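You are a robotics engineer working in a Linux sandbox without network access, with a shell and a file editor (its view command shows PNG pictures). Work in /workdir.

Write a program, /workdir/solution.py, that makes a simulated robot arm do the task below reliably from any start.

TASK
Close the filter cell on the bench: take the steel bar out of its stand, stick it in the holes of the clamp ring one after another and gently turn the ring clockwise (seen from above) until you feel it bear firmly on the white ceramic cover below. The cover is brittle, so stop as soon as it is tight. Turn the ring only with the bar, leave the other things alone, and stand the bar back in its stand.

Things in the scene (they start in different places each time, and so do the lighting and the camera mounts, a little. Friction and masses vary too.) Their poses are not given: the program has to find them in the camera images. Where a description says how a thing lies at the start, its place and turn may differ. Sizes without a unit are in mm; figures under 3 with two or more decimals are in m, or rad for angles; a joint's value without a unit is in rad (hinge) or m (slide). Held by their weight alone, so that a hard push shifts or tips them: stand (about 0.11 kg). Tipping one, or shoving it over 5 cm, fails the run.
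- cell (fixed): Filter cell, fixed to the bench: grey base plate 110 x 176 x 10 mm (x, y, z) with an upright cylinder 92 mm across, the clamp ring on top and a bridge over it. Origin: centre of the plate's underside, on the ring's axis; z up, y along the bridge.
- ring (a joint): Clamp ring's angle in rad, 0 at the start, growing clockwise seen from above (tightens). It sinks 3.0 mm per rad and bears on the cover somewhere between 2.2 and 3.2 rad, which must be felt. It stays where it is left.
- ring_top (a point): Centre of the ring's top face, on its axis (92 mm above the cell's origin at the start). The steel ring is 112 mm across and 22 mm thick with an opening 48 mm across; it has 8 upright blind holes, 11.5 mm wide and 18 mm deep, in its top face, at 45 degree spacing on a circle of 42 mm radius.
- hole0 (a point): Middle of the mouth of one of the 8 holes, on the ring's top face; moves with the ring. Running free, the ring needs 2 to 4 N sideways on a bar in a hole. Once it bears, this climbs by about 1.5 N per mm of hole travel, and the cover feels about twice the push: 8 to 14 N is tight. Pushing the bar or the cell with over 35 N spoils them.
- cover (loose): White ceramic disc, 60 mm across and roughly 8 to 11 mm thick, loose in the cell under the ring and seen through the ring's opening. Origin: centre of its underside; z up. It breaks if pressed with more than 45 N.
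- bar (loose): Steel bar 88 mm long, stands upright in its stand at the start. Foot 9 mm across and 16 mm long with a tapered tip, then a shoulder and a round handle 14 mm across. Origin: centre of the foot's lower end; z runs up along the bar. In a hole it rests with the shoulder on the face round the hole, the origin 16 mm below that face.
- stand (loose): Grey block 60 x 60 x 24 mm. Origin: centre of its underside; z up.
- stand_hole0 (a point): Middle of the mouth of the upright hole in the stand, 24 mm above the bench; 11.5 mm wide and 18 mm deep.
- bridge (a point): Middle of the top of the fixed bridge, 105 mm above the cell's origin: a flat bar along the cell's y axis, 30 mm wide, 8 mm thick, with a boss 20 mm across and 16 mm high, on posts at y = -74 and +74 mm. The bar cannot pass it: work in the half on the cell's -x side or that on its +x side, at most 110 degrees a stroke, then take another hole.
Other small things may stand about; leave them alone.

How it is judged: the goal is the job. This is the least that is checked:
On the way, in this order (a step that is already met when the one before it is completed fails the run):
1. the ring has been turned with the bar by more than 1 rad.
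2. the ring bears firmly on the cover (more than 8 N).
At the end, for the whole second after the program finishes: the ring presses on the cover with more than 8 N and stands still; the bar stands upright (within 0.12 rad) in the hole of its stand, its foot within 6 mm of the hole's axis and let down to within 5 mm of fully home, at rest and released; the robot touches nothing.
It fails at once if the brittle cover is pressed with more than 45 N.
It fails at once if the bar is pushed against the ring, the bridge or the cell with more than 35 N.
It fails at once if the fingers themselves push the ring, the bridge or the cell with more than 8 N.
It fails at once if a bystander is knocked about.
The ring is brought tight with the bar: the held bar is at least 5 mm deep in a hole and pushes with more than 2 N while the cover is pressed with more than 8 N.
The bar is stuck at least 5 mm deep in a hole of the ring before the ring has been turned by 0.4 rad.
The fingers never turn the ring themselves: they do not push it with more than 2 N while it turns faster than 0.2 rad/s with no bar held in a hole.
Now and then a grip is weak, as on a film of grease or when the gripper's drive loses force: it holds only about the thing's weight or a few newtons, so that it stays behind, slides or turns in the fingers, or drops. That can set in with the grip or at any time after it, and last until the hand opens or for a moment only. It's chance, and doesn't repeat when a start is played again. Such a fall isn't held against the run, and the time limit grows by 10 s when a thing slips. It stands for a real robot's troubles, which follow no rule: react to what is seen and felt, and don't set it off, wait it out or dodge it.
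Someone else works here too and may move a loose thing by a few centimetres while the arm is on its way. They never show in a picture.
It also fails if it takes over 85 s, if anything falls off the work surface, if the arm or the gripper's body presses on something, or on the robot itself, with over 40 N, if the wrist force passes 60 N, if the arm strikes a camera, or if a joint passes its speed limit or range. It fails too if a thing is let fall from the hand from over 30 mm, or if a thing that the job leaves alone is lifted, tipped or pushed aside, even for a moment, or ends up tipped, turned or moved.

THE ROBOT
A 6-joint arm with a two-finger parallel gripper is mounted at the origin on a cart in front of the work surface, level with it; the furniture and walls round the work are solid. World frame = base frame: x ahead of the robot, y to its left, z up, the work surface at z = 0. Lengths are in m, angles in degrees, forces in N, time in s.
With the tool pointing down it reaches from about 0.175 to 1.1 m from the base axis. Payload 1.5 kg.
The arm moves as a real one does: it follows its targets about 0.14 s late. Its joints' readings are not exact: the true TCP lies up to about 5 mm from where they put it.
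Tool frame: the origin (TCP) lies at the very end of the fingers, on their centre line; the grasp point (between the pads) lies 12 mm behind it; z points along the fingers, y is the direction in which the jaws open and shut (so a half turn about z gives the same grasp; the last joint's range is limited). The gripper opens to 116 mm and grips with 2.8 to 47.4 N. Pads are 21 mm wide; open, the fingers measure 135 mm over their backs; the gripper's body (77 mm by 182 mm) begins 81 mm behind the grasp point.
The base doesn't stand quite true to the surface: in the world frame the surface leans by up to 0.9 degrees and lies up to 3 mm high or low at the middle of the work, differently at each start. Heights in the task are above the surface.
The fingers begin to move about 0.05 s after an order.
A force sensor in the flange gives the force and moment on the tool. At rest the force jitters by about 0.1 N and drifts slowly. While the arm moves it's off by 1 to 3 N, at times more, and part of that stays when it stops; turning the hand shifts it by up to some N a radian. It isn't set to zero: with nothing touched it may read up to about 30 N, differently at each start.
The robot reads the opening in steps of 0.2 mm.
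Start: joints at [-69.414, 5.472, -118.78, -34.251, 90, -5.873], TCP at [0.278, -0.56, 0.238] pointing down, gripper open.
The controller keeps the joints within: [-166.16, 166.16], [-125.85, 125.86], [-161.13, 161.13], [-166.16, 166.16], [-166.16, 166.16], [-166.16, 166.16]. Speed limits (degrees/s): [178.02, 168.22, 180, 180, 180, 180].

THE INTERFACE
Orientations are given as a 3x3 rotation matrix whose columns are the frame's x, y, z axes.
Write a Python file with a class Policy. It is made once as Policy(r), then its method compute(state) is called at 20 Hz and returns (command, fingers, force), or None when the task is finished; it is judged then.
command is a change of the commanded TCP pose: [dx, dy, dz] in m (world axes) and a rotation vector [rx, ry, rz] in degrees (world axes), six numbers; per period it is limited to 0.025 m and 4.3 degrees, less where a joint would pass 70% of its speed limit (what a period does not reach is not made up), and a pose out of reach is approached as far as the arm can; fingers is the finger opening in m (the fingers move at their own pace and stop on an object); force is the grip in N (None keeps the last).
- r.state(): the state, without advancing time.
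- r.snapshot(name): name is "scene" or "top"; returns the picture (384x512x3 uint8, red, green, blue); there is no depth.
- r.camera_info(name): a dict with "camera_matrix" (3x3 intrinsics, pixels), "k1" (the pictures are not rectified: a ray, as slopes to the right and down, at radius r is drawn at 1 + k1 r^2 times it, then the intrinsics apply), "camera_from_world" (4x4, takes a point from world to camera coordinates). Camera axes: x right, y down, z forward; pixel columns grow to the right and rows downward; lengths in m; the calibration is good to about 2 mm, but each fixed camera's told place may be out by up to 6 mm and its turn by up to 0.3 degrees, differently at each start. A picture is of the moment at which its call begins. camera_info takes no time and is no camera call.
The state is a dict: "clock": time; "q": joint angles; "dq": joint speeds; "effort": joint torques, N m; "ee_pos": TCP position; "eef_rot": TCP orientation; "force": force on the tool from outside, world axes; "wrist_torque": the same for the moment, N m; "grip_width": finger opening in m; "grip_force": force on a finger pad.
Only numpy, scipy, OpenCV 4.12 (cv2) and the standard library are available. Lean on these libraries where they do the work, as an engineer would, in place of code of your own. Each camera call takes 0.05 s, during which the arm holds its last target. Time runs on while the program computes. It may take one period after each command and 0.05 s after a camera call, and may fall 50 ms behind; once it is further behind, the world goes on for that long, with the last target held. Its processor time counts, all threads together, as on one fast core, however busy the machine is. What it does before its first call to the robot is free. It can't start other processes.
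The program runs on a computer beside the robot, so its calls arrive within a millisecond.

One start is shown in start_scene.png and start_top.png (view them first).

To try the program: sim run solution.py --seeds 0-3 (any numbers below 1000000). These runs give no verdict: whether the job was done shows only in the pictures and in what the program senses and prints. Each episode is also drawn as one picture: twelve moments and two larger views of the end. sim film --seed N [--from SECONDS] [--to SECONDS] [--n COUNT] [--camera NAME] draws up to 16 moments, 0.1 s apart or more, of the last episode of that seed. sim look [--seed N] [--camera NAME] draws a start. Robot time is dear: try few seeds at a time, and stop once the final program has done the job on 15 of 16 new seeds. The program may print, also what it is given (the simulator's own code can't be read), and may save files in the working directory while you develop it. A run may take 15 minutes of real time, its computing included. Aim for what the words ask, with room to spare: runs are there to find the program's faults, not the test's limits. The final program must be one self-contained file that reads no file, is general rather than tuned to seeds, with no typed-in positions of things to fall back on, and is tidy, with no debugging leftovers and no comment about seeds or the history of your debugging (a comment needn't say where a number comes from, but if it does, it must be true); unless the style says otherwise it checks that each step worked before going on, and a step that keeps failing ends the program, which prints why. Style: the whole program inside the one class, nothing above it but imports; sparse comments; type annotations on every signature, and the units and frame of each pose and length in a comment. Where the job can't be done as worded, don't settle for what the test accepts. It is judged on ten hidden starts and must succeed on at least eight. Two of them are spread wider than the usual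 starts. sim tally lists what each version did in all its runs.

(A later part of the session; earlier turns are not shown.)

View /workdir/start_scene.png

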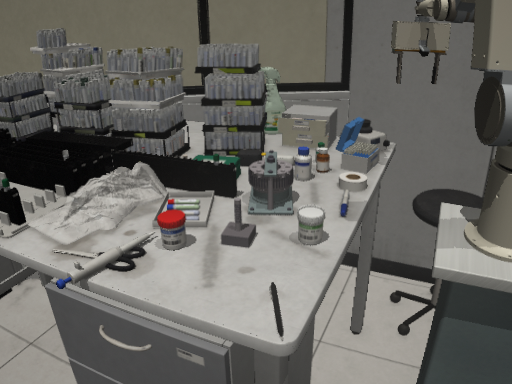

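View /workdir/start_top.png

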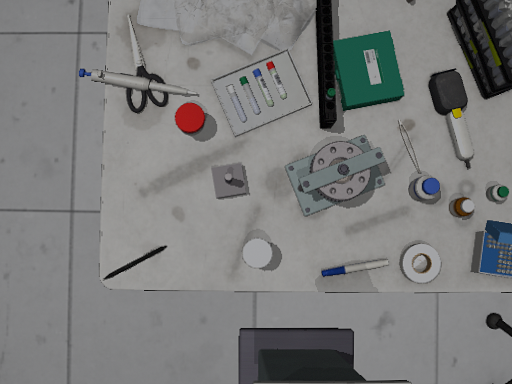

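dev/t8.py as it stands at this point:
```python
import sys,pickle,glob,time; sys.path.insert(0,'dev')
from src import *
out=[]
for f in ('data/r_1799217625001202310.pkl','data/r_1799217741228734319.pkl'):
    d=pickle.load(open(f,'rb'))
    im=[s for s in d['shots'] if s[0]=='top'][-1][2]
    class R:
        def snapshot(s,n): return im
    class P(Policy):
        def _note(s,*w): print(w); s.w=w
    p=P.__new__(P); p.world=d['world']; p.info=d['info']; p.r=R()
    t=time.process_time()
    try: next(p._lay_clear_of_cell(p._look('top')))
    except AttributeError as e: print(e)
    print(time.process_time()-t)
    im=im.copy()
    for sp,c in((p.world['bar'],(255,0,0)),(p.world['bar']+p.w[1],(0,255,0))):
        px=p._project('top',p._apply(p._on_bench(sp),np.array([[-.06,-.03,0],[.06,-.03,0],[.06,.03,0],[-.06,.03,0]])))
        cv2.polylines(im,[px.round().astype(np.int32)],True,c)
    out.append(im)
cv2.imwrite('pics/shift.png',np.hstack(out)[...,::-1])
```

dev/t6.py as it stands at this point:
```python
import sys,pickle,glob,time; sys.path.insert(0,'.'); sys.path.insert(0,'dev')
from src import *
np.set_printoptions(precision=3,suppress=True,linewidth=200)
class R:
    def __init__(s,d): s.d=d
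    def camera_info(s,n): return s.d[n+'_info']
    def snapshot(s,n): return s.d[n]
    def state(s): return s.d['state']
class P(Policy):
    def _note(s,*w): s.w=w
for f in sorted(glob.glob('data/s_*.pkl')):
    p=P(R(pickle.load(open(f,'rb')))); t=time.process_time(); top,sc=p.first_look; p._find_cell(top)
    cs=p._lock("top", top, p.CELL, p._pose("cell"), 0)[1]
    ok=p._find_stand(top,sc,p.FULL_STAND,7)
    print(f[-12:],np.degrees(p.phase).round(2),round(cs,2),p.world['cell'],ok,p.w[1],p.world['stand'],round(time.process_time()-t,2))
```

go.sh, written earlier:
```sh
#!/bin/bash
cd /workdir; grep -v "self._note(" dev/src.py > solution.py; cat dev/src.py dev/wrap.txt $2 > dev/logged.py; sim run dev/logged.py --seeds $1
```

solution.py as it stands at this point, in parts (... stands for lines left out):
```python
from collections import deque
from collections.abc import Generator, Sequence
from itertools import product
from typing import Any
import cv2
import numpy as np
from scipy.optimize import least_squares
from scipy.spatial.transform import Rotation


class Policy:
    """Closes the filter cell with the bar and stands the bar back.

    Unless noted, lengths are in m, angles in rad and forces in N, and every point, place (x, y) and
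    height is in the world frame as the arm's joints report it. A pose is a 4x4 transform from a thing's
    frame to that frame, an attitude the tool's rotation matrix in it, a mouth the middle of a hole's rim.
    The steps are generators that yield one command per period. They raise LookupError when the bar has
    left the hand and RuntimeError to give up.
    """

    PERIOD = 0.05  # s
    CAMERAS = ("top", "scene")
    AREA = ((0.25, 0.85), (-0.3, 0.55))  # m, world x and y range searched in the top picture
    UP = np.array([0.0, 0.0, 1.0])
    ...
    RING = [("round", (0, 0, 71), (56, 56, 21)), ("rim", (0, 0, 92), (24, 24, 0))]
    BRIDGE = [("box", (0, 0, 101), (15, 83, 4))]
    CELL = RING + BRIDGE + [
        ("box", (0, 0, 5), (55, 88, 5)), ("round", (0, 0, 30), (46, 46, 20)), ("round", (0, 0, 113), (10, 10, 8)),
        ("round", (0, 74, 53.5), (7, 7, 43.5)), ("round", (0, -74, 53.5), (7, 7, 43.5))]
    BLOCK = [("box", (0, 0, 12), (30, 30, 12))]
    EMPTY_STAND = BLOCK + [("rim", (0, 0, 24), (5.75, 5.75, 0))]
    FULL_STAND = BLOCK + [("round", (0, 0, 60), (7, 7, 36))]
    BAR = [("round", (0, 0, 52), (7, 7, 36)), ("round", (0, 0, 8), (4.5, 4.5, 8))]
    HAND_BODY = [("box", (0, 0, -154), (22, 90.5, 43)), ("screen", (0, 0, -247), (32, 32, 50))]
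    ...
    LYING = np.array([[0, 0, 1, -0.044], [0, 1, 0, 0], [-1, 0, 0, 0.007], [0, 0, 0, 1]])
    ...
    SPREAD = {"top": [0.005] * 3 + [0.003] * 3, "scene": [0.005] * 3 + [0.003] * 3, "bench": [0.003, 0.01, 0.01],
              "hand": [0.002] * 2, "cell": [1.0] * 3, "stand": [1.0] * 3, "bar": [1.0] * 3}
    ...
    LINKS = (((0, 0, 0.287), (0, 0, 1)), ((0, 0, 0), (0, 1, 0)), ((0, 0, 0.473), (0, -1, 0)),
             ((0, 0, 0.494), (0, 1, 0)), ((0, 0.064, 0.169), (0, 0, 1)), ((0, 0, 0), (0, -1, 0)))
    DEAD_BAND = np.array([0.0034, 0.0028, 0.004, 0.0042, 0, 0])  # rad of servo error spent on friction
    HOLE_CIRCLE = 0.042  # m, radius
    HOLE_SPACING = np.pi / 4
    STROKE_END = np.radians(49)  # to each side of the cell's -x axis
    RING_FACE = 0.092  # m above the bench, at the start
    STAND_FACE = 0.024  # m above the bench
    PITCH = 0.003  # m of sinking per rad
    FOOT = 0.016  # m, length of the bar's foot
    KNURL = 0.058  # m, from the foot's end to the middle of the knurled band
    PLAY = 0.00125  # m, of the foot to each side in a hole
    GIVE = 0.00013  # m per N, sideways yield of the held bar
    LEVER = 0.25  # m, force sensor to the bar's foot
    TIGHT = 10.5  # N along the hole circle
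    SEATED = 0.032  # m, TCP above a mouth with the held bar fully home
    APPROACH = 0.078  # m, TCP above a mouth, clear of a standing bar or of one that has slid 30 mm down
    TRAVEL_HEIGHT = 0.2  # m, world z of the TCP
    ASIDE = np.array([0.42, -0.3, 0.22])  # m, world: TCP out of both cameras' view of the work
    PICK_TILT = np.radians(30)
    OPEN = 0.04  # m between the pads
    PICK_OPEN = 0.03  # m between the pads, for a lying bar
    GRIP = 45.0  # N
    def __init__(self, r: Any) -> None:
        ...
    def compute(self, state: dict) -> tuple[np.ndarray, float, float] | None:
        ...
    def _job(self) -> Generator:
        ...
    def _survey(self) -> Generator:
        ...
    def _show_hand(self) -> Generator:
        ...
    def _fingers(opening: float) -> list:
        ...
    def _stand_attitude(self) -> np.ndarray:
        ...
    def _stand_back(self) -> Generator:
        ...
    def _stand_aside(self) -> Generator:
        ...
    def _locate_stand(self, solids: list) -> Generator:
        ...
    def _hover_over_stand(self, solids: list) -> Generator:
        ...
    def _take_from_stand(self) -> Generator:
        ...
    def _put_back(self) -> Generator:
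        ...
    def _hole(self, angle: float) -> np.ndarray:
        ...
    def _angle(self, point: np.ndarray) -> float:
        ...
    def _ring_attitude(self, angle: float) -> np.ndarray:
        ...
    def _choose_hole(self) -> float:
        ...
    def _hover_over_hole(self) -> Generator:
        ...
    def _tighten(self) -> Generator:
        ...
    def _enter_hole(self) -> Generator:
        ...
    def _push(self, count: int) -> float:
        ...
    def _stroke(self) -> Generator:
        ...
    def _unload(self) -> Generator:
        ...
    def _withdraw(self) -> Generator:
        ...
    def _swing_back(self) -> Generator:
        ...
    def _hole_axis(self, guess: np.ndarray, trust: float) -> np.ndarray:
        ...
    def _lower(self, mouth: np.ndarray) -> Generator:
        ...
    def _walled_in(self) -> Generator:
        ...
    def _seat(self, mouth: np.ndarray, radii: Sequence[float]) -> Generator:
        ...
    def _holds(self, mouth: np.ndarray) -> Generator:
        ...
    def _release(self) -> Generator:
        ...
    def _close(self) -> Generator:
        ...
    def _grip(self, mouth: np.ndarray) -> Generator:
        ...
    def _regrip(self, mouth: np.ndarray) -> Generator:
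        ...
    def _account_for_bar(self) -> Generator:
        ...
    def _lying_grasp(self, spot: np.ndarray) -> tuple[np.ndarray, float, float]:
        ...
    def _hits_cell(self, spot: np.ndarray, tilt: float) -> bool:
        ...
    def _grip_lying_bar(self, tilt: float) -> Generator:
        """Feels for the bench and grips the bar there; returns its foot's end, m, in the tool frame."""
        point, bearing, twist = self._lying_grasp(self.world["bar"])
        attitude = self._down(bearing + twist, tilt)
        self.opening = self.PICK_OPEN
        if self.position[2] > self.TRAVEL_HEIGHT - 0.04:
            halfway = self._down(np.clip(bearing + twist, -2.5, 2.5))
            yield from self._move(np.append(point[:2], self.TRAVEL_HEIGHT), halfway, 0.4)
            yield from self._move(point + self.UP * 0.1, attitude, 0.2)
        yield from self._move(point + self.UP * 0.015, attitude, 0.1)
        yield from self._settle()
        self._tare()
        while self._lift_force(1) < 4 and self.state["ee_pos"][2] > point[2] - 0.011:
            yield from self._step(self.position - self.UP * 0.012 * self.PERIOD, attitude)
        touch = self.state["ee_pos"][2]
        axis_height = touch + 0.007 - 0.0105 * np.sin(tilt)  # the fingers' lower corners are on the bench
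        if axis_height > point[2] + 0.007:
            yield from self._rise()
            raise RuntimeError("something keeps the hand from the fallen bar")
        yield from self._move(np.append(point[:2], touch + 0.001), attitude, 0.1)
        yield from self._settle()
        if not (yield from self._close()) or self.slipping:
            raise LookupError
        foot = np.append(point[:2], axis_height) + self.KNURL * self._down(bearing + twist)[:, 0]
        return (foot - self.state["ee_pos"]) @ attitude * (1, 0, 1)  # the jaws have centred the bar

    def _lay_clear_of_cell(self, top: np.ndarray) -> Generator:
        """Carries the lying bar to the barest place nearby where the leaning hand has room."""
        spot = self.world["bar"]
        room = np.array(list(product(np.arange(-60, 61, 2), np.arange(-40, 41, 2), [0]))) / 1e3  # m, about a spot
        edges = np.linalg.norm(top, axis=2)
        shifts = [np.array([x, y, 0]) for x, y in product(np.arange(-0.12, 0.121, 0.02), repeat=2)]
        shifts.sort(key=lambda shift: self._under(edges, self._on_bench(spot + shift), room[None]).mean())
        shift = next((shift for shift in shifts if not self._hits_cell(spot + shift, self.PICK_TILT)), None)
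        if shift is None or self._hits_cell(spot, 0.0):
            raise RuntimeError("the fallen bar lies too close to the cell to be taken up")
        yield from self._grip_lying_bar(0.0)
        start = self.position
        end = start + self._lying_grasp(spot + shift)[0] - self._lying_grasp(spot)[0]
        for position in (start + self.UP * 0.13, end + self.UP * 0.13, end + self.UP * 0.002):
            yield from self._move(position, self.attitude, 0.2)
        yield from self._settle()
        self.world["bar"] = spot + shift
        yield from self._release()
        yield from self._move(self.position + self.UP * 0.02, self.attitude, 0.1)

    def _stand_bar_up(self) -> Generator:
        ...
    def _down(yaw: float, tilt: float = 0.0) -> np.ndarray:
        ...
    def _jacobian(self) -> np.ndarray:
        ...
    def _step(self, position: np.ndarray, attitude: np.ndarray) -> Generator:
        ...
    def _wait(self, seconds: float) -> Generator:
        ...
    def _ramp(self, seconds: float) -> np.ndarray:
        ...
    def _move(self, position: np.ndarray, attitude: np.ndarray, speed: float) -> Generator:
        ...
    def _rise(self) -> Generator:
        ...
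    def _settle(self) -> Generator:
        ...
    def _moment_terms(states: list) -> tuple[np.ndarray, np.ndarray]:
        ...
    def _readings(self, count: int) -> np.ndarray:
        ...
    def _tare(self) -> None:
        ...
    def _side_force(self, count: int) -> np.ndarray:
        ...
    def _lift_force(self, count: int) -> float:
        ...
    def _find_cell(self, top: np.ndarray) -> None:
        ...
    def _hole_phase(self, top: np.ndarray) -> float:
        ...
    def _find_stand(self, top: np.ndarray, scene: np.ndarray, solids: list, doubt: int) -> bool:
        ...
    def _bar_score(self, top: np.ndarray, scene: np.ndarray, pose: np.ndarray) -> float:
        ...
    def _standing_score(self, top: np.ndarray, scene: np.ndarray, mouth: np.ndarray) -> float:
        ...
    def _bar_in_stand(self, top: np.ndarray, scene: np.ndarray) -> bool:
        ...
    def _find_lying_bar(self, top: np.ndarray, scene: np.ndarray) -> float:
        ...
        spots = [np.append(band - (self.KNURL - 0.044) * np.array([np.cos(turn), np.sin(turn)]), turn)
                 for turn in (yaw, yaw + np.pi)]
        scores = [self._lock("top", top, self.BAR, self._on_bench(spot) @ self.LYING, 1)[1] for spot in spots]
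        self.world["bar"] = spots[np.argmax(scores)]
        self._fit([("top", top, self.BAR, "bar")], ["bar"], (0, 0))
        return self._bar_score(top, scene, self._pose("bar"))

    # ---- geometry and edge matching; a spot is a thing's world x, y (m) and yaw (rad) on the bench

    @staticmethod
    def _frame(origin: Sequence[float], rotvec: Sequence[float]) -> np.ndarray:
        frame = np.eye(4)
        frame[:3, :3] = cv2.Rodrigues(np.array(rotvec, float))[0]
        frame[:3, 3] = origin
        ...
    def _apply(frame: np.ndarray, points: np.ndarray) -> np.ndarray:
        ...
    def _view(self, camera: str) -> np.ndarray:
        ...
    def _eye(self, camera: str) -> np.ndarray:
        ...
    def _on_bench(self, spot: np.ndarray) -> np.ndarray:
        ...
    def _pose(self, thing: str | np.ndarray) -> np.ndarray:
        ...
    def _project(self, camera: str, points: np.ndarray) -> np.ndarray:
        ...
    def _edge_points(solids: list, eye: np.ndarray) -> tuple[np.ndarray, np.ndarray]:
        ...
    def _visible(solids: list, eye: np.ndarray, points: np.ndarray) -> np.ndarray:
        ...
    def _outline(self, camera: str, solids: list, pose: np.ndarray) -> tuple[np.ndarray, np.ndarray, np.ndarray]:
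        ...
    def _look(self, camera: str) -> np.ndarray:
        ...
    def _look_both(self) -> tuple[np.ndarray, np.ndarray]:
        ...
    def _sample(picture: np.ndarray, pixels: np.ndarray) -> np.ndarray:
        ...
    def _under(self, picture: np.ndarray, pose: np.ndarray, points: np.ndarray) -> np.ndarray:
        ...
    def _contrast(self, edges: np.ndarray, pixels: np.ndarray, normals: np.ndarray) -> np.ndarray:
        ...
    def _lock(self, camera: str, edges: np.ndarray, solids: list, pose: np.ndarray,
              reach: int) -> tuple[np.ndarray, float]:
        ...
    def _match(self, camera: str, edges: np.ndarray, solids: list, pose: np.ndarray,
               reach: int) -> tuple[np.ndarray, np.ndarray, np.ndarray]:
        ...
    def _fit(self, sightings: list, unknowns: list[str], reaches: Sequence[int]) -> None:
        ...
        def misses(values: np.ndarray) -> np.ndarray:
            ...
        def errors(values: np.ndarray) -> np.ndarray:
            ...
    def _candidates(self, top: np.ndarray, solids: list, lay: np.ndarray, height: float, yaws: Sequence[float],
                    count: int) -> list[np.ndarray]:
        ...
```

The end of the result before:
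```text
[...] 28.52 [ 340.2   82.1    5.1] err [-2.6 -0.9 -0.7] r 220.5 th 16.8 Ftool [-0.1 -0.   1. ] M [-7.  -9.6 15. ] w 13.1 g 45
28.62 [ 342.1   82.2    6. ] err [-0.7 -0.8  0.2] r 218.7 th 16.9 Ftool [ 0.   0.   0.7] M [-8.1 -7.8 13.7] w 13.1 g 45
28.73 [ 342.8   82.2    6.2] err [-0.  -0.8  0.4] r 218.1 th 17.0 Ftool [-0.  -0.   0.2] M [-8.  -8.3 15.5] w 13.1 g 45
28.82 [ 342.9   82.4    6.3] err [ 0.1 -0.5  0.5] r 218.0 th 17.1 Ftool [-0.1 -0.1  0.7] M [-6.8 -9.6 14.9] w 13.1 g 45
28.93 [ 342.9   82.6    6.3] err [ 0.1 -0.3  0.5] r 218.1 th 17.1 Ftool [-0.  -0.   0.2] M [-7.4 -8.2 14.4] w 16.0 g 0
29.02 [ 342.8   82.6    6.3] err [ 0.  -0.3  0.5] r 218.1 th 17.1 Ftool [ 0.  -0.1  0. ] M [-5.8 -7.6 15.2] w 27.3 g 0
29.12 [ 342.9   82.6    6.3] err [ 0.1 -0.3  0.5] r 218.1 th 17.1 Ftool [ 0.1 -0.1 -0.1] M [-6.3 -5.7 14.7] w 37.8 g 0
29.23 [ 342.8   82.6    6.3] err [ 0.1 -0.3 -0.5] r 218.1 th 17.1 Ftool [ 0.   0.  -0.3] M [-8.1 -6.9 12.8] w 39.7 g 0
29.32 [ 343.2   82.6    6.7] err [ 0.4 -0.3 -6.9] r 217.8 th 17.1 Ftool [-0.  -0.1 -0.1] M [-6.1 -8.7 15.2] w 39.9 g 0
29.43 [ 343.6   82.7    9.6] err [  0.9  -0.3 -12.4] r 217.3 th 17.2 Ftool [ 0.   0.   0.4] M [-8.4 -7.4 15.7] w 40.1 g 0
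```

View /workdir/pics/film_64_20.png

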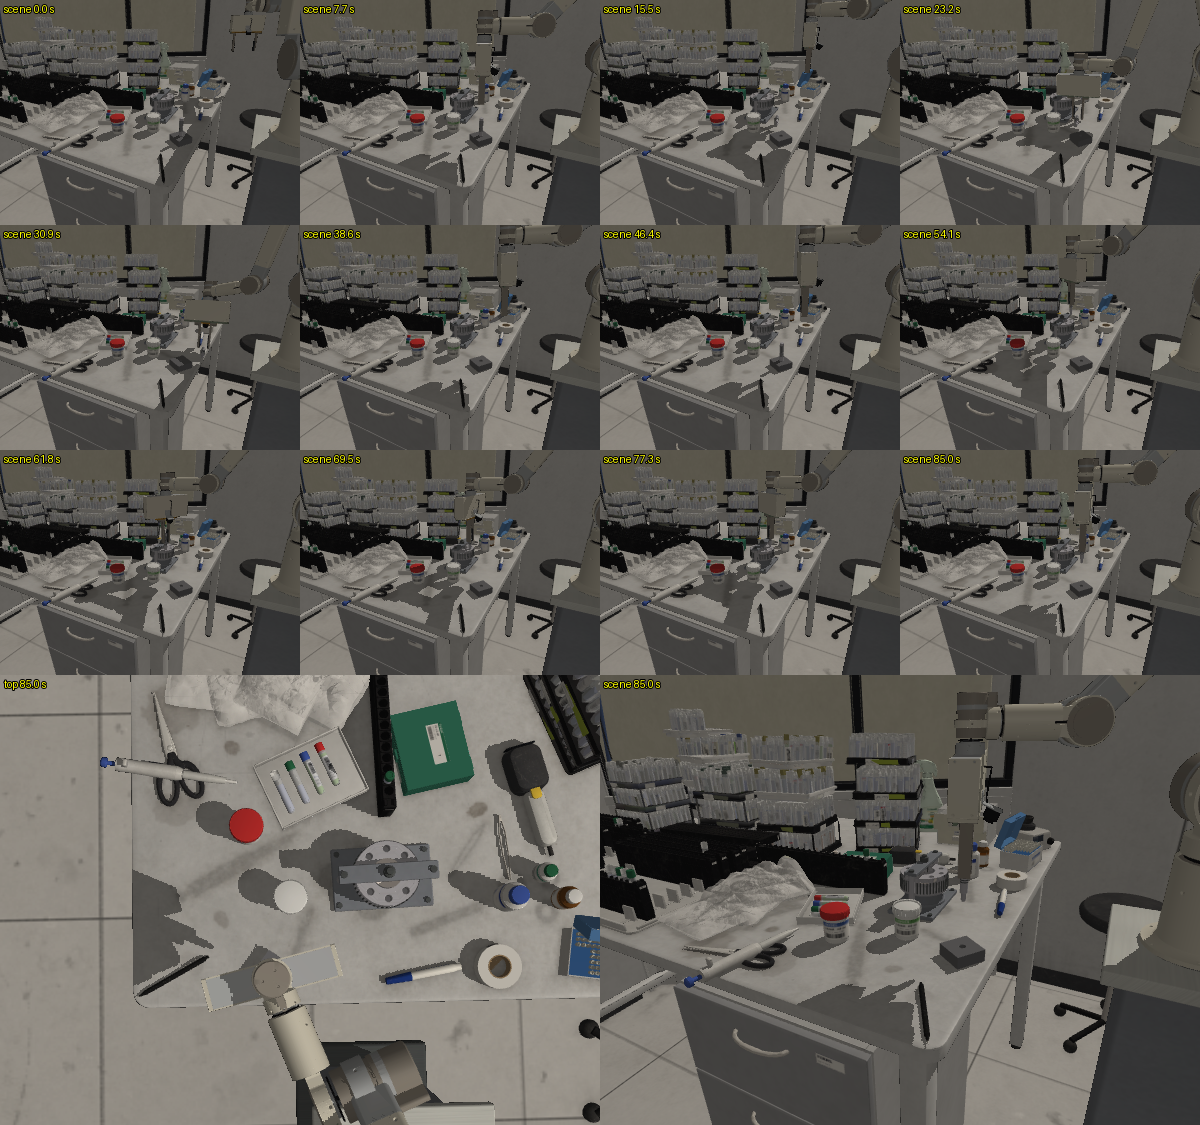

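```bash
cd /workdir && python3 - <<'E'
s=open('dev/src.py').read()
a=s.index("""        while self._lift_force(1) < 4 and self.state["ee_pos"][2] > point[2] - 0.011:""")
b=s.index("""        if not (yield from self._close()) or self.slipping:""")
s=s[:a]+'''        expected = point[2] - 0.007 + 0.0105 * np.sin(tilt)  # TCP height with the fingers' corners on the bench
        while self._lift_force(1) < 2.5 and self.state["ee_pos"][2] > expected - 0.004:
            speed = 0.004 if self.position[2] < expected + 0.002 else 0.012  # m/s
            yield from self._step(self.position - self.UP * speed * self.PERIOD, attitude)
        excess = self.state["ee_pos"][2] - expected
        self._note("bench", excess)
        yield from self._step(np.append(point[:2], expected + excess + 0.001), attitude)
        yield from self._settle()
        if excess > 0.007:
            yield from self._rise()
            raise RuntimeError("something keeps the hand from the fallen bar")
'''+s[b:]
s=s.replace("foot = np.append(point[:2], axis_height) + self.KNURL","foot = point + self.UP * excess + self.KNURL")
open('dev/src.py','w').write(s)
E
dev/go.sh 9 dev/drop.txt
```

```text
seed 9: ran (84.72 s, 1.92 s of it while the program computed)
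  peaks (forces smoothed over 0.04 s; joint_speed as a share of its limit): {'wrist_N': 22.58, 'joint_speed': 0.43}
  printed:
    0.1 stand scores [0.73 0.5 ]
    6.4 world {'top': [-1.8, -2.9, 3.0, 0.8, -0.5, 1.3], 'scene': [4.3, 2.8, -0.5, -1.4, 2.1, 0.6], 'bench': [-0.3, -0.4, 2.4], 'hand': [0.3, -0.0], 'cell': [580.0, -23.5, 477.9], 'stand': [422.0, 250.5, 677.5], 'bar': [0.0, 0.0, 0.0]} -0.0 [0.77 0.74 0.53 0.65]
    6.4 stand scores [0.74 0.5 ]
    8.5 hover check [0 0] [422.06 250.55  23.99]
    10.2 gripped 0.013072 45 [-0.4   0.87  0.  ]
    10.6 contact [0.79 0.13 0.5 ] place [-0.81  0.5 ] [-2.19 -0.58 -0.01] 7.5
    inject drop 12.475
    The bar has left the hand.
    14.2 stand scores [0.73 0.56]
    14.2 bar in stand 0.5371818
    16.7 stand scores [0.73 0.56]
    16.7 bar in stand 0.5366708
    16.7 ring scores [0.38 0.28 0.34]
    16.7 lying [0.39 0.59] [ 475.43  118.97 5058.63] 0.6467689
    16.7 shift [0.04 0.12 0.  ]
    24.0 bench 0.00246032012619734
    25.1 gripped 0.013072 45 [-0.03 -0.02  0.  ]
    32.3 bench 0.0010945360209316567
    33.4 gripped 0.012728 45 [ 0.13  0.05 -0.  ]
    37.5 stand scores [0.73 0.47]
    42.1 contact [-0.89  1.2   2.44] place [-0.63  1.03] [-0.07  0.12  0.  ] 15.3
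    45.5 stand scores [0.72 0.55]
    45.5 bar in stand 0.76301146
    45.5 stand scores [0.72 0.51]
    47.5 hover check [0 0] [421.4  249.74  23.99]
    49.2 gripped 0.013072 45 [0.07 0.68 0.  ]
    49.5 contact [0.61 0.16 0.36] place [0.02 0.88] [-2.54 -1.02 -0.01] 8.2
    57.1 contact [0.22 0.38 1.48] place [0. 0.] [-2.04  0.43 -0.  ] 8.6
    60.2 stroke 3.6 1.547 False False
    61.3 contact [-0.03 -0.37 -0.17] place [-1.05  0.16] [-1.39  0.11 -0.01] 6.7
    66.7 contact [-0.85  0.2  -0.1 ] place [-1.45  0.34] [-2.95  0.64 -0.  ] 6.8
    70.6 stroke 10.9 2.519 True False
    71.5 contact [ 0.39 -0.42  0.07] place [0.54 0.09] [-0.36 -2.06  0.  ] 7.4
    The ring is tight: 10.9 N after 2.52 rad.
    74.8 stand scores [0.71 0.55]
    76.6 hover check [0 0] [421.07 247.93  23.99]
    80.5 contact [1.16 1.59 0.46] place [0.43 0.84] [-0.98 -0.39 -0.  ] 5.6
    data/r_1799218227051948260.pkl
    83.1 stand scores [0.73 0.57]
    83.1 bar in stand 0.7747251
    Done at 83.1 s: the bar is seen in its stand.
    data/r_1799218227051948260.pkl
seed 9 drawn, picture: /workdir/pics/film_65_9.png
1 run
```

```bash
cd /workdir && python3 - <<'E'
s=open('dev/src.py').read()
s=s.replace("""        shifts = [np.array([x, y, 0]) for x, y in product(np.arange(-0.12, 0.121, 0.02), repeat=2)]
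        shifts.sort(key=lambda shift: self._under(edges, self._on_bench(spot + shift), room[None]).mean())
        shift = next((shift for shift in shifts if not self._hits_cell(spot + shift, self.PICK_TILT)), None)
        self._note("shift", shift)
        if shift is None or self._hits_cell(spot, 0.0):
""","""        nearby = spot + [(x, y, 0) for x, y in product(np.arange(-0.12, 0.121, 0.02), repeat=2)]
        clutter = [self._under(edges, self._on_bench(other), room[None]).mean() for other in nearby]
        goal = next((other for other in nearby[np.argsort(clutter)] if not self._hits_cell(other, self.PICK_TILT)), None)
        self._note("shift", goal - spot)
        if goal is None or self._hits_cell(spot, 0.0):
""")
s=s.replace("""        goal = next((other for other in nearby[np.argsort(clutter)] if not self._hits_cell(other, self.PICK_TILT)), None)
""","""        roomy = (other for other in nearby[np.argsort(clutter)] if not self._hits_cell(other, self.PICK_TILT))
        goal = next(roomy, None)
""")
s=s.replace("self._lying_grasp(spot + shift)[0]","self._lying_grasp(goal)[0]").replace('self.world["bar"] = spot + shift','self.world["bar"] = goal')
s=s.replace("""    height is in the world frame as the arm's joints report it. A pose is a 4x4 transform from a thing's
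    frame to that frame, an attitude the tool's rotation matrix in it, a mouth the middle of a hole's rim.
""","""    height is in the world frame as the arm's joints report it. A pose is a 4x4 transform from a thing's
    frame to that frame, an attitude the tool's rotation matrix in it, a mouth the middle of a hole's rim,
    a spot a thing's world x, y and yaw on the bench.
""")
s=s.replace("    # ---- geometry and edge matching; a spot is a thing's world x, y (m) and yaw (rad) on the bench","    # ---- geometry and edge matching")
open('dev/src.py','w').write(s)
E
python3 dev/t8.py; python3 dev/t6.py | awk '{print $2,$3}' | tr '\n' ';'; echo
grep -v "self._note(" dev/src.py > solution.py
python3 - <<'E'
import ast,re
src=open('/workdir/solution.py').read(); t=ast.parse(src)
print([type(n).__name__ for n in t.body], len(src.splitlines()), max(map(len,src.splitlines())))
for n in ast.walk(t):
    if isinstance(n,ast.Lambda): print('lambda',n.lineno)
    if isinstance(n,ast.FunctionDef):
        if n.returns is None or any(a.annotation is None and a.arg!='self' for a in n.args.args): print('unannotated',n.name)
names=set(re.findall(r'def (\w+)',src))|set(re.findall(r'^    ([A-Z_]+) =',src,re.M))
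print('unused',[n for n in names if len(re.findall(r'\b'+n+r'\b',src))<2])
print(re.findall(r'seed|debug|_note|open\(',src))
E
sed -n '/a bar that is not in the hand/,/motion and touch/p;/def _find_lying_bar/,/geometry and edge/p' solution.py
```

```text
('shift', array([0.04, 0.12, 0.  ]))
'P' object has no attribute 'position'
0.09166214000000017
('shift', array([-0.12,  0.02,  0.  ]))
'P' object has no attribute 'position'
0.0844385609999998
0.5 0.7;1.0 0.68;-0.0 0.71;-0.0 0.72;-0.25 0.69;0.5 0.68;-1.0 0.64;0.25 0.68;-0.0 0.68;-0.0 0.76;-0.5 0.72;-0.5 0.66;0.25 0.69;-0.0 0.69;-0.0 0.7;0.25 0.66;-1.0 0.69;0.5 0.66;-0.25 0.71;-0.0 0.66;-0.25 0.72;0.25 0.65;-0.25 0.66;0.75 0.69;
['ImportFrom', 'ImportFrom', 'ImportFrom', 'ImportFrom', 'Import', 'Import', 'ImportFrom', 'ImportFrom', 'ClassDef'] 953 120
unused ['__init__', 'compute']
[]
    # ---- a bar that is not in the hand

    def _account_for_bar(self) -> Generator:
        """Ends with the bar seen in its stand (returns True) or held in a hole of the ring (False)."""
        for _ in range(4):
            yield from self._stand_back()
            if self._bar_in_stand(*self._look_both()):
                return True
            yield from self._stand_aside()
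            top, scene = self._look_both()
            if self._bar_in_stand(top, scene):
                return True
            first = self._choose_hole()
            standing = [self._standing_score(top, scene, self._hole(first + k * self.HOLE_SPACING)) for k in range(3)]
            lying = self._find_lying_bar(top, scene)
            if max(standing) > max(0.6, lying):
                self.phase += np.argmax(standing) * self.HOLE_SPACING
                mouth = yield from self._hover_over_hole()
                if (yield from self._grip(mouth)):
                    return False
            elif lying > 0.42:
                try:
                    if self._hits_cell(self.world["bar"], self.PICK_TILT):
                        yield from self._lay_clear_of_cell(top)
                    yield from self._stand_bar_up()
                except LookupError:
                    print("The fallen bar is not held.")
                yield from self._release()
            else:
                raise RuntimeError("the bar is not to be seen in a hole or on the open bench")
        raise RuntimeError("the fallen bar cannot be taken up")

    def _lying_grasp(self, spot: np.ndarray) -> tuple[np.ndarray, float, float]:
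        """The point to grip on a bar lying at spot, its world bearing, and the hand's yaw from that bearing."""
        pose = self._on_bench(spot) @ self.LYING
        point = self._apply(pose, self.UP * self.KNURL)
        bearing = np.arctan2(point[1], point[0])
        twist = np.angle(-complex(*pose[:2, 2]) * np.exp(-1j * bearing))
        return point, bearing, twist.clip(-2.75, 2.75)  # the last joint's range

    def _hits_cell(self, spot: np.ndarray, tilt: float) -> bool:
        """Whether the hand, coming down on a bar lying at spot, would pass within 4 mm of the cell."""
        point, bearing, twist = self._lying_grasp(spot)
        edges, _ = self._edge_points(self.HAND_BODY + self._fingers(self.PICK_OPEN), np.zeros(3))  # mm, tool frame
        edges = point + edges @ self._down(bearing + twist, tilt).T / 1e3
        local = 1e3 * self._apply(np.linalg.inv(self._pose("cell")), edges)  # mm, cell frame
        gaps = [np.c_[np.abs(local - centre)[:, :2], local[:, 2] - centre[2]] - half for _, centre, half in self.CELL]
        return bool((np.max(gaps, axis=2) < 4).any())

    def _grip_lying_bar(self, tilt: float) -> Generator:
        """Feels for the bench and grips the bar there; returns its foot's end, m, in the tool frame."""
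        point, bearing, twist = self._lying_grasp(self.world["bar"])
        attitude = self._down(bearing + twist, tilt)
        self.opening = self.PICK_OPEN
        if self.position[2] > self.TRAVEL_HEIGHT - 0.04:
            halfway = self._down(np.clip(bearing + twist, -2.5, 2.5))
            yield from self._move(np.append(point[:2], self.TRAVEL_HEIGHT), halfway, 0.4)
            yield from self._move(point + self.UP * 0.1, attitude, 0.2)
        yield from self._move(point + self.UP * 0.015, attitude, 0.1)
        yield from self._settle()
        self._tare()
        expected = point[2] - 0.007 + 0.0105 * np.sin(tilt)  # TCP height with the fingers' corners on the bench
        while self._lift_force(1) < 2.5 and self.state["ee_pos"][2] > expected - 0.004:
            speed = 0.004 if self.position[2] < expected + 0.002 else 0.012  # m/s
            yield from self._step(self.position - self.UP * speed * self.PERIOD, attitude)
        excess = self.state["ee_pos"][2] - expected
        yield from self._step(np.append(point[:2], expected + excess + 0.001), attitude)
        yield from self._settle()
        if excess > 0.007:
            yield from self._rise()
            raise RuntimeError("something keeps the hand from the fallen bar")
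        if not (yield from self._close()) or self.slipping:
            raise LookupError
        foot = point + self.UP * excess + self.KNURL * self._down(bearing + twist)[:, 0]
        return (foot - self.state["ee_pos"]) @ attitude * (1, 0, 1)  # the jaws have centred the bar

    def _lay_clear_of_cell(self, top: np.ndarray) -> Generator:
        """Carries the lying bar to the barest place nearby where the leaning hand has room."""
        spot = self.world["bar"]
        room = np.array(list(product(np.arange(-60, 61, 2), np.arange(-40, 41, 2), [0]))) / 1e3  # m, about a spot
        edges = np.linalg.norm(top, axis=2)
        nearby = spot + [(x, y, 0) for x, y in product(np.arange(-0.12, 0.121, 0.02), repeat=2)]
        clutter = [self._under(edges, self._on_bench(other), room[None]).mean() for other in nearby]
        roomy = (other for other in nearby[np.argsort(clutter)] if not self._hits_cell(other, self.PICK_TILT))
        goal = next(roomy, None)
        if goal is None or self._hits_cell(spot, 0.0):
            raise RuntimeError("the fallen bar lies too close to the cell to be taken up")
        yield from self._grip_lying_bar(0.0)
        start = self.position
        end = start + self._lying_grasp(goal)[0] - self._lying_grasp(spot)[0]
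        for position in (start + self.UP * 0.13, end + self.UP * 0.13, end + self.UP * 0.002):
            yield from self._move(position, self.attitude, 0.2)
        yield from self._settle()
        self.world["bar"] = goal
        yield from self._release()
        yield from self._move(self.position + self.UP * 0.02, self.attitude, 0.1)

    def _stand_bar_up(self) -> Generator:
        """Picks the lying bar up with the hand leaning one way and puts it in the stand leaning the other."""
        point, bearing, twist = self._lying_grasp(self.world["bar"])
        foot = yield from self._grip_lying_bar(self.PICK_TILT)
        yield from self._rise()
        yield from self._move(np.append(point[:2], self.TRAVEL_HEIGHT), self._down(bearing + twist / 2), 0.4)
        yield from self._stand_back()
        mouth = yield from self._locate_stand(self.EMPTY_STAND)
        attitude = self._down(np.arctan2(mouth[1], mouth[0]), self.PICK_TILT - np.pi / 2)
        seated = mouth - self.UP * self.FOOT - attitude @ foot  # TCP with the bar fully home
        yield from self._move(np.append(seated[:2], self.TRAVEL_HEIGHT - 0.03), attitude, 0.2)
        yield from self._move(seated + self.UP * (self.FOOT + 0.012), attitude, 0.15)
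        yield from self._settle()
        self._tare()
        if (yield from self._seat(seated - self.UP * self.SEATED, (0.003, 0.006))) is None:
            raise RuntimeError("the fallen bar does not go into its stand")

    # ---- motion and touch
    def _find_lying_bar(self, top: np.ndarray, scene: np.ndarray) -> float:
        """Looks for the bar among the edges that were not there at the start; returns its score."""
        top, scene = (now * (np.linalg.norm(now - then, axis=2) > 0.6 * np.linalg.norm(now, axis=2))[..., None]
                      for now, then in zip((top, scene), self.first_look))
        spots = self._candidates(top, self.BAR, self.LYING, 0.007, np.radians(np.arange(0, 180, 7.5)), 4)
        scores = [self._bar_score(top, scene, self._on_bench(spot) @ self.LYING) for spot in spots]
        self.world["bar"] = spots[np.argmax(scores)]
        self._fit([("top", top, self.BAR, "bar")], ["bar"], (1, 0))
        # The knurled band tells the bar from its shadow and, lying off the middle, its head from its foot.
        strip = np.dstack([*np.mgrid[-70:71, -20:21], np.full((141, 41), 7)]) / 1e3  # m, about the spot
        frame, yaw = self._on_bench(self.world["bar"]), self.world["bar"][2]
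        grey = self._under(self.r.snapshot("top").mean(2), frame, strip)
        rough = cv2.blur(np.sqrt(np.abs(2 * grey[2:-2] - grey[4:] - grey[:-4])), (13, 45))
        band = self._apply(frame, strip[2:-2].reshape(-1, 3)[rough.argmax()])[:2]
        spots = [np.append(band - (self.KNURL - 0.044) * np.array([np.cos(turn), np.sin(turn)]), turn)
                 for turn in (yaw, yaw + np.pi)]
        scores = [self._lock("top", top, self.BAR, self._on_bench(spot) @ self.LYING, 1)[1] for spot in spots]
        self.world["bar"] = spots[np.argmax(scores)]
        self._fit([("top", top, self.BAR, "bar")], ["bar"], (0, 0))
        return self._bar_score(top, scene, self._pose("bar"))

    # ---- geometry and edge matching
```

```bash
cd /workdir && md5sum solution.py && sim run solution.py --seeds 100-103
```

```text
64955ecc8d105cbf04575a65be935be5  solution.py
seed 100: ran (45.58 s, 1.02 s of it while the program computed)
  peaks (forces smoothed over 0.04 s; joint_speed as a share of its limit): {'wrist_N': 12.65, 'joint_speed': 0.44}
  printed:
    The ring is tight: 10.7 N after 2.61 rad.
    Done at 44.0 s: the bar is seen in its stand.
seed 101: ran (48.53 s, 1.23 s of it while the program computed)
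  peaks (forces smoothed over 0.04 s; joint_speed as a share of its limit): {'wrist_N': 11.11, 'joint_speed': 0.45}
  printed:
    The ring is tight: 10.9 N after 2.51 rad.
    Done at 47.0 s: the bar is seen in its stand.
seed 102: ran (45.78 s, 0.93 s of it while the program computed)
  peaks (forces smoothed over 0.04 s; joint_speed as a share of its limit): {'wrist_N': 10.79, 'joint_speed': 0.45}
  printed:
    The ring is tight: 11.0 N after 2.50 rad.
    Done at 44.3 s: the bar is seen in its stand.
seed 103: ran (47.94 s, 0.94 s of it while the program computed)
  peaks (forces smoothed over 0.04 s; joint_speed as a share of its limit): {'wrist_N': 11.92, 'joint_speed': 0.44}
  printed:
    The ring is tight: 10.9 N after 3.04 rad.
    Done at 46.4 s: the bar is seen in its stand.
seed 100 drawn, picture: /workdir/pics/film_69_100.png
seed 101 drawn, picture: /workdir/pics/film_69_101.png
seed 102 drawn, picture: /workdir/pics/film_69_102.png
seed 103 drawn, picture: /workdir/pics/film_69_103.png
4 run
```

```bash
cd /workdir && sim run solution.py --seeds 104-107
```

View /workdir/pics/film_69_101.png

```text
seed 104: ran (47.9 s, 0.95 s of it while the program computed)
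  peaks (forces smoothed over 0.04 s; joint_speed as a share of its limit): {'wrist_N': 12.68, 'joint_speed': 0.44}
  printed:
    The ring is tight: 10.6 N after 2.68 rad.
    Done at 46.4 s: the bar is seen in its stand.
seed 105: ran (44.42 s, 1.07 s of it while the program computed)
  peaks (forces smoothed over 0.04 s; joint_speed as a share of its limit): {'wrist_N': 12.12, 'joint_speed': 0.44}
  printed:
    The ring is tight: 10.8 N after 2.50 rad.
    Done at 42.9 s: the bar is seen in its stand.
seed 106: ran (47.79 s, 0.99 s of it while the program computed)
  peaks (forces smoothed over 0.04 s; joint_speed as a share of its limit): {'wrist_N': 12.93, 'joint_speed': 0.44}
  printed:
    The ring is tight: 10.9 N after 3.00 rad.
    Done at 46.3 s: the bar is seen in its stand.
seed 107: ran (46.49 s, 0.99 s of it while the program computed)
  peaks (forces smoothed over 0.04 s; joint_speed as a share of its limit): {'wrist_N': 13.44, 'joint_speed': 0.45}
  printed:
    The ring is tight: 10.8 N after 2.92 rad.
    Done at 45.0 s: the bar is seen in its stand.
seed 104 drawn, picture: /workdir/pics/film_73_104.png
seed 105 drawn, picture: /workdir/pics/film_73_105.png
seed 106 drawn, picture: /workdir/pics/film_73_106.png
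seed 107 drawn, picture: /workdir/pics/film_73_107.png
4 run
```

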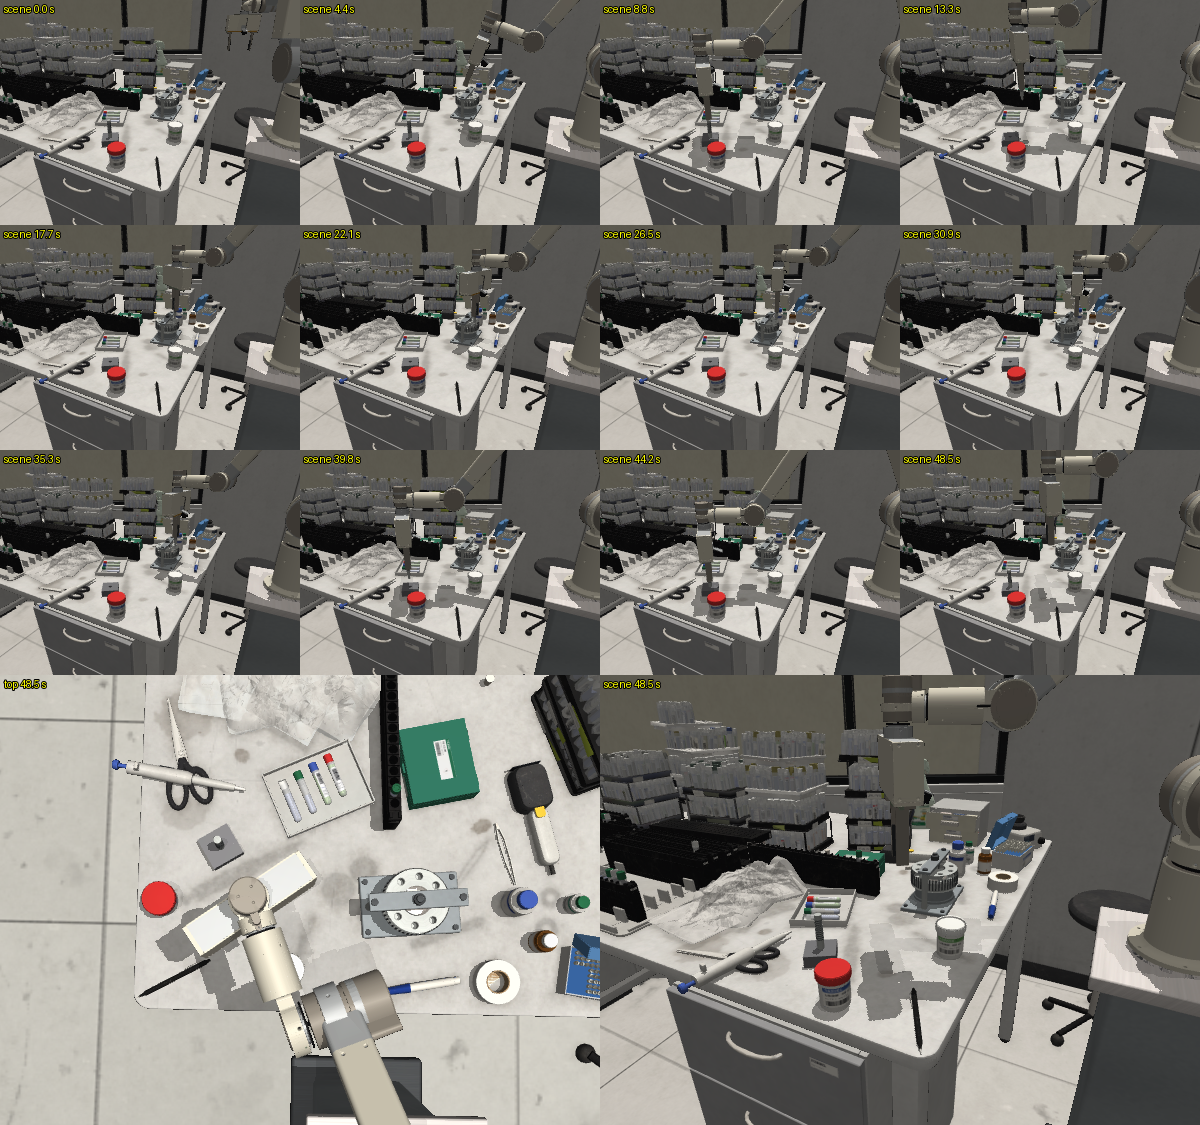

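```bash
cd /workdir && sim run solution.py --seeds 108-111
```

```text
seed 108: ran (45.79 s, 1.09 s of it while the program computed)
  peaks (forces smoothed over 0.04 s; joint_speed as a share of its limit): {'wrist_N': 11.95, 'joint_speed': 0.44}
  printed:
    The ring is tight: 10.9 N after 2.88 rad.
    Done at 44.3 s: the bar is seen in its stand.
seed 109: ran (54.14 s, 1.14 s of it while the program computed)
  peaks (forces smoothed over 0.04 s; joint_speed as a share of its limit): {'wrist_N': 13.35, 'joint_speed': 0.44}
  printed:
    The ring is tight: 10.9 N after 3.12 rad.
    Done at 52.6 s: the bar is seen in its stand.
seed 110: ran (56.83 s, 1.07 s of it while the program computed)
  peaks (forces smoothed over 0.04 s; joint_speed as a share of its limit): {'wrist_N': 12.6, 'joint_speed': 0.45}
  printed:
    The ring is tight: 10.9 N after 3.21 rad.
    Done at 55.2 s: the bar is seen in its stand.
seed 111: ran (44.51 s, 1.01 s of it while the program computed)
  peaks (forces smoothed over 0.04 s; joint_speed as a share of its limit): {'wrist_N': 13.85, 'joint_speed': 0.44}
  printed:
    The ring is tight: 11.0 N after 2.56 rad.
    Done at 43.0 s: the bar is seen in its stand.
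seed 108 drawn, picture: /workdir/pics/film_77_108.png
seed 109 drawn, picture: /workdir/pics/film_77_109.png
seed 110 drawn, picture: /workdir/pics/film_77_110.png
seed 111 drawn, picture: /workdir/pics/film_77_111.png
4 run
```

```bash
cd /workdir && sim run solution.py --seeds 112-115; sim tally | tail -8; md5sum solution.py
```

```text
seed 112: ran (45.83 s, 1.07 s of it while the program computed)
  peaks (forces smoothed over 0.04 s; joint_speed as a share of its limit): {'wrist_N': 11.87, 'joint_speed': 0.45}
  printed:
    The ring is tight: 10.9 N after 2.57 rad.
    Done at 44.2 s: the bar is seen in its stand.
seed 113: ran (45.27 s, 1.07 s of it while the program computed)
  peaks (forces smoothed over 0.04 s; joint_speed as a share of its limit): {'wrist_N': 14.52, 'joint_speed': 0.44}
  printed:
    The ring is tight: 11.0 N after 2.82 rad.
    Done at 43.7 s: the bar is seen in its stand.
seed 114: ran (52.05 s, 1.05 s of it while the program computed)
  peaks (forces smoothed over 0.04 s; joint_speed as a share of its limit): {'wrist_N': 12.18, 'joint_speed': 0.44}
  printed:
    The bar slips; gripping it again in its hole.
    The bar slips; gripping it again in its hole.
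    The ring is tight: 11.0 N after 2.88 rad.
    Done at 50.5 s: the bar is seen in its stand.
seed 115: ran (46.84 s, 1.09 s of it while the program computed)
  peaks (forces smoothed over 0.04 s; joint_speed as a share of its limit): {'wrist_N': 11.25, 'joint_speed': 0.44}
  printed:
    The ring is tight: 11.0 N after 2.75 rad.
    Done at 45.3 s: the bar is seen in its stand.
seed 112 drawn, picture: /workdir/pics/film_81_112.png
seed 113 drawn, picture: /workdir/pics/film_81_113.png
seed 114 drawn, picture: /workdir/pics/film_81_114.png
seed 115 drawn, picture: /workdir/pics/film_81_115.png
4 run
version 13, dev/logged.py: 1 runs, on seeds 17; peak wrist force 15 N, highest fall 1 mm, largest shift of a thing to be left alone 0 mm
version 14, dev/logged.py: 1 runs, on seeds 19; peak wrist force 16 N, highest fall 0 mm, largest shift of a thing to be left alone 0 mm
version 15, dev/logged.py: 1 runs, on seeds 9; peak wrist force 37 N, highest fall 128 mm, largest shift of a thing to be left alone 0 mm
version 16, dev/logged.py: 1 runs, on seeds 20; peak wrist force 13 N, highest fall 129 mm, largest shift of a thing to be left alone 0 mm
version 17, dev/logged.py: 1 runs, on seeds 20; peak wrist force 17 N, highest fall 104 mm, largest shift of a thing to be left alone 0 mm
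version 18, dev/logged.py: 1 runs, on seeds 20; peak wrist force 54 N, highest fall 104 mm, largest shift of a thing to be left alone 0 mm
version 19, dev/logged.py: 1 runs, on seeds 9; peak wrist force 23 N, highest fall 103 mm, largest shift of a thing to be left alone 0 mm
version 20, solution.py as it stands: 16 runs, on seeds 100-115; peak wrist force 14 N, highest fall 1 mm, largest shift of a thing to be left alone 0 mm
64955ecc8d105cbf04575a65be935be5  solution.py
```

```bash
cd /workdir && python3 - <<'E'
import cv2,glob,numpy as np
t=[]
for s in range(100,116):
    im=cv2.imread(glob.glob(f'pics/film_*_{s}.png')[0])[820:1040,740:1040]
    im=cv2.resize(im,None,fx=1.3,fy=1.3,interpolation=cv2.INTER_CUBIC); cv2.putText(im,str(s),(4,18),0,.6,(0,255,255),2); t.append(im)
cv2.imwrite('pics/ends.png',np.vstack([np.hstack(t[i:i+4]) for i in range(0,16,4)]))
E
```

View /workdir/pics/ends.png

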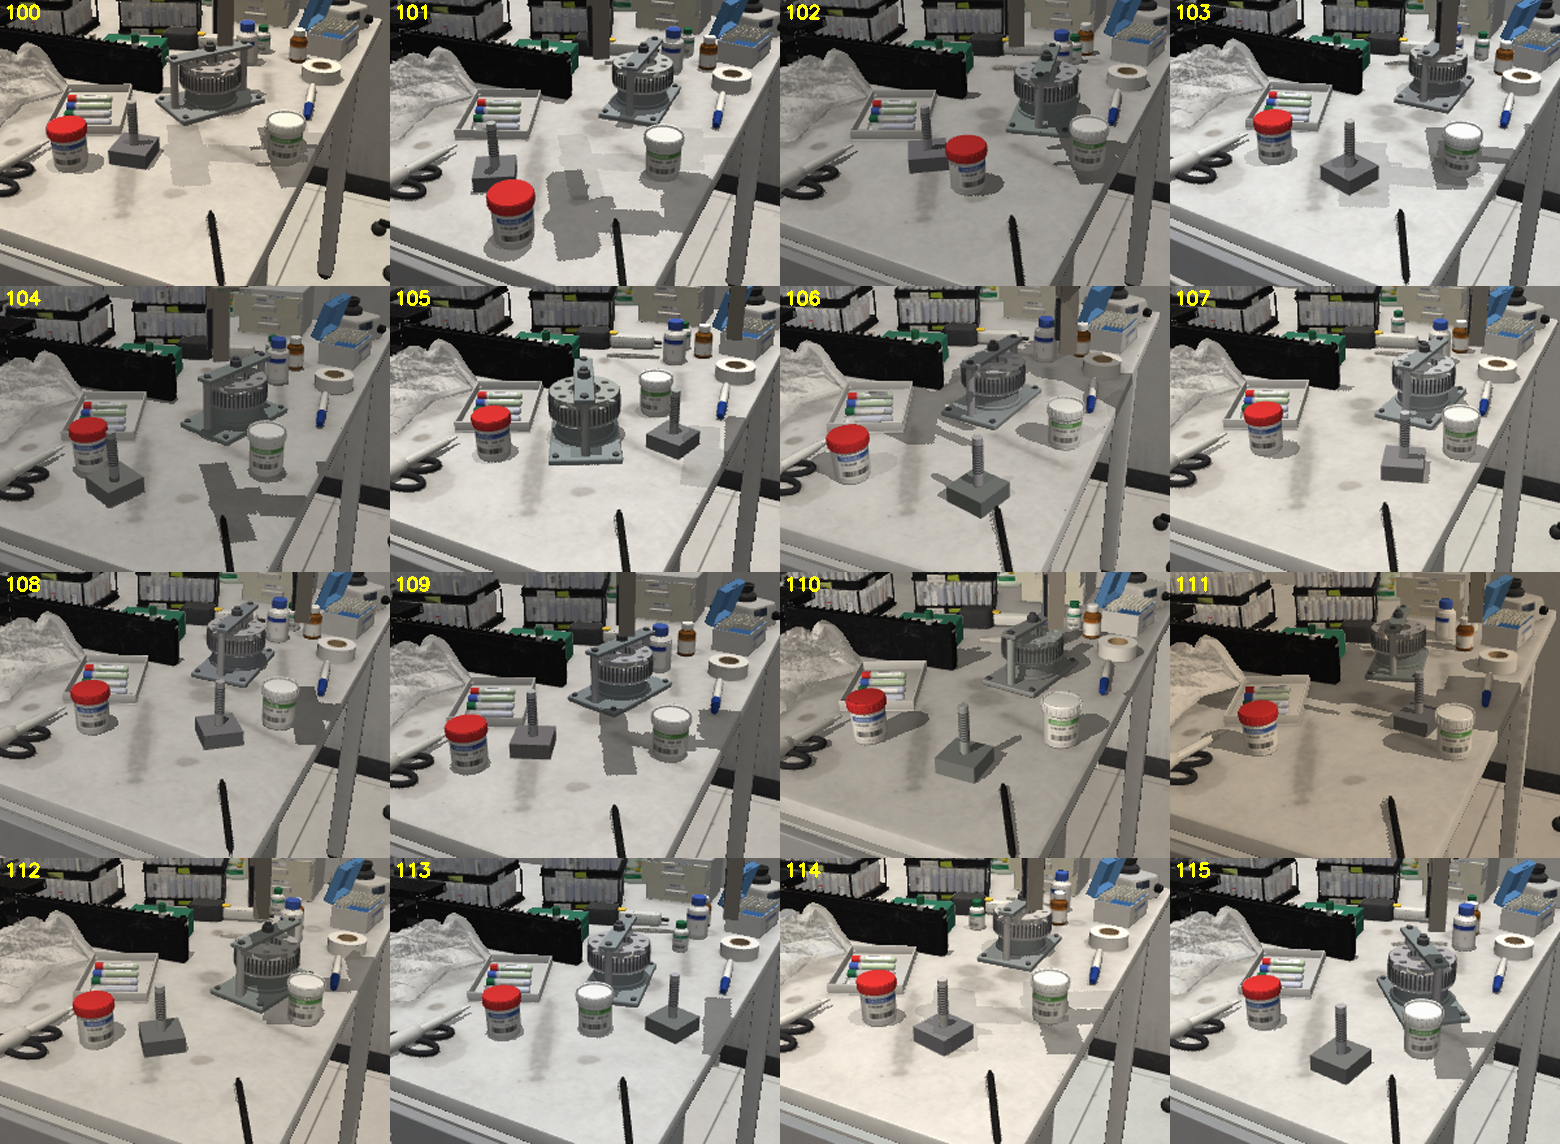

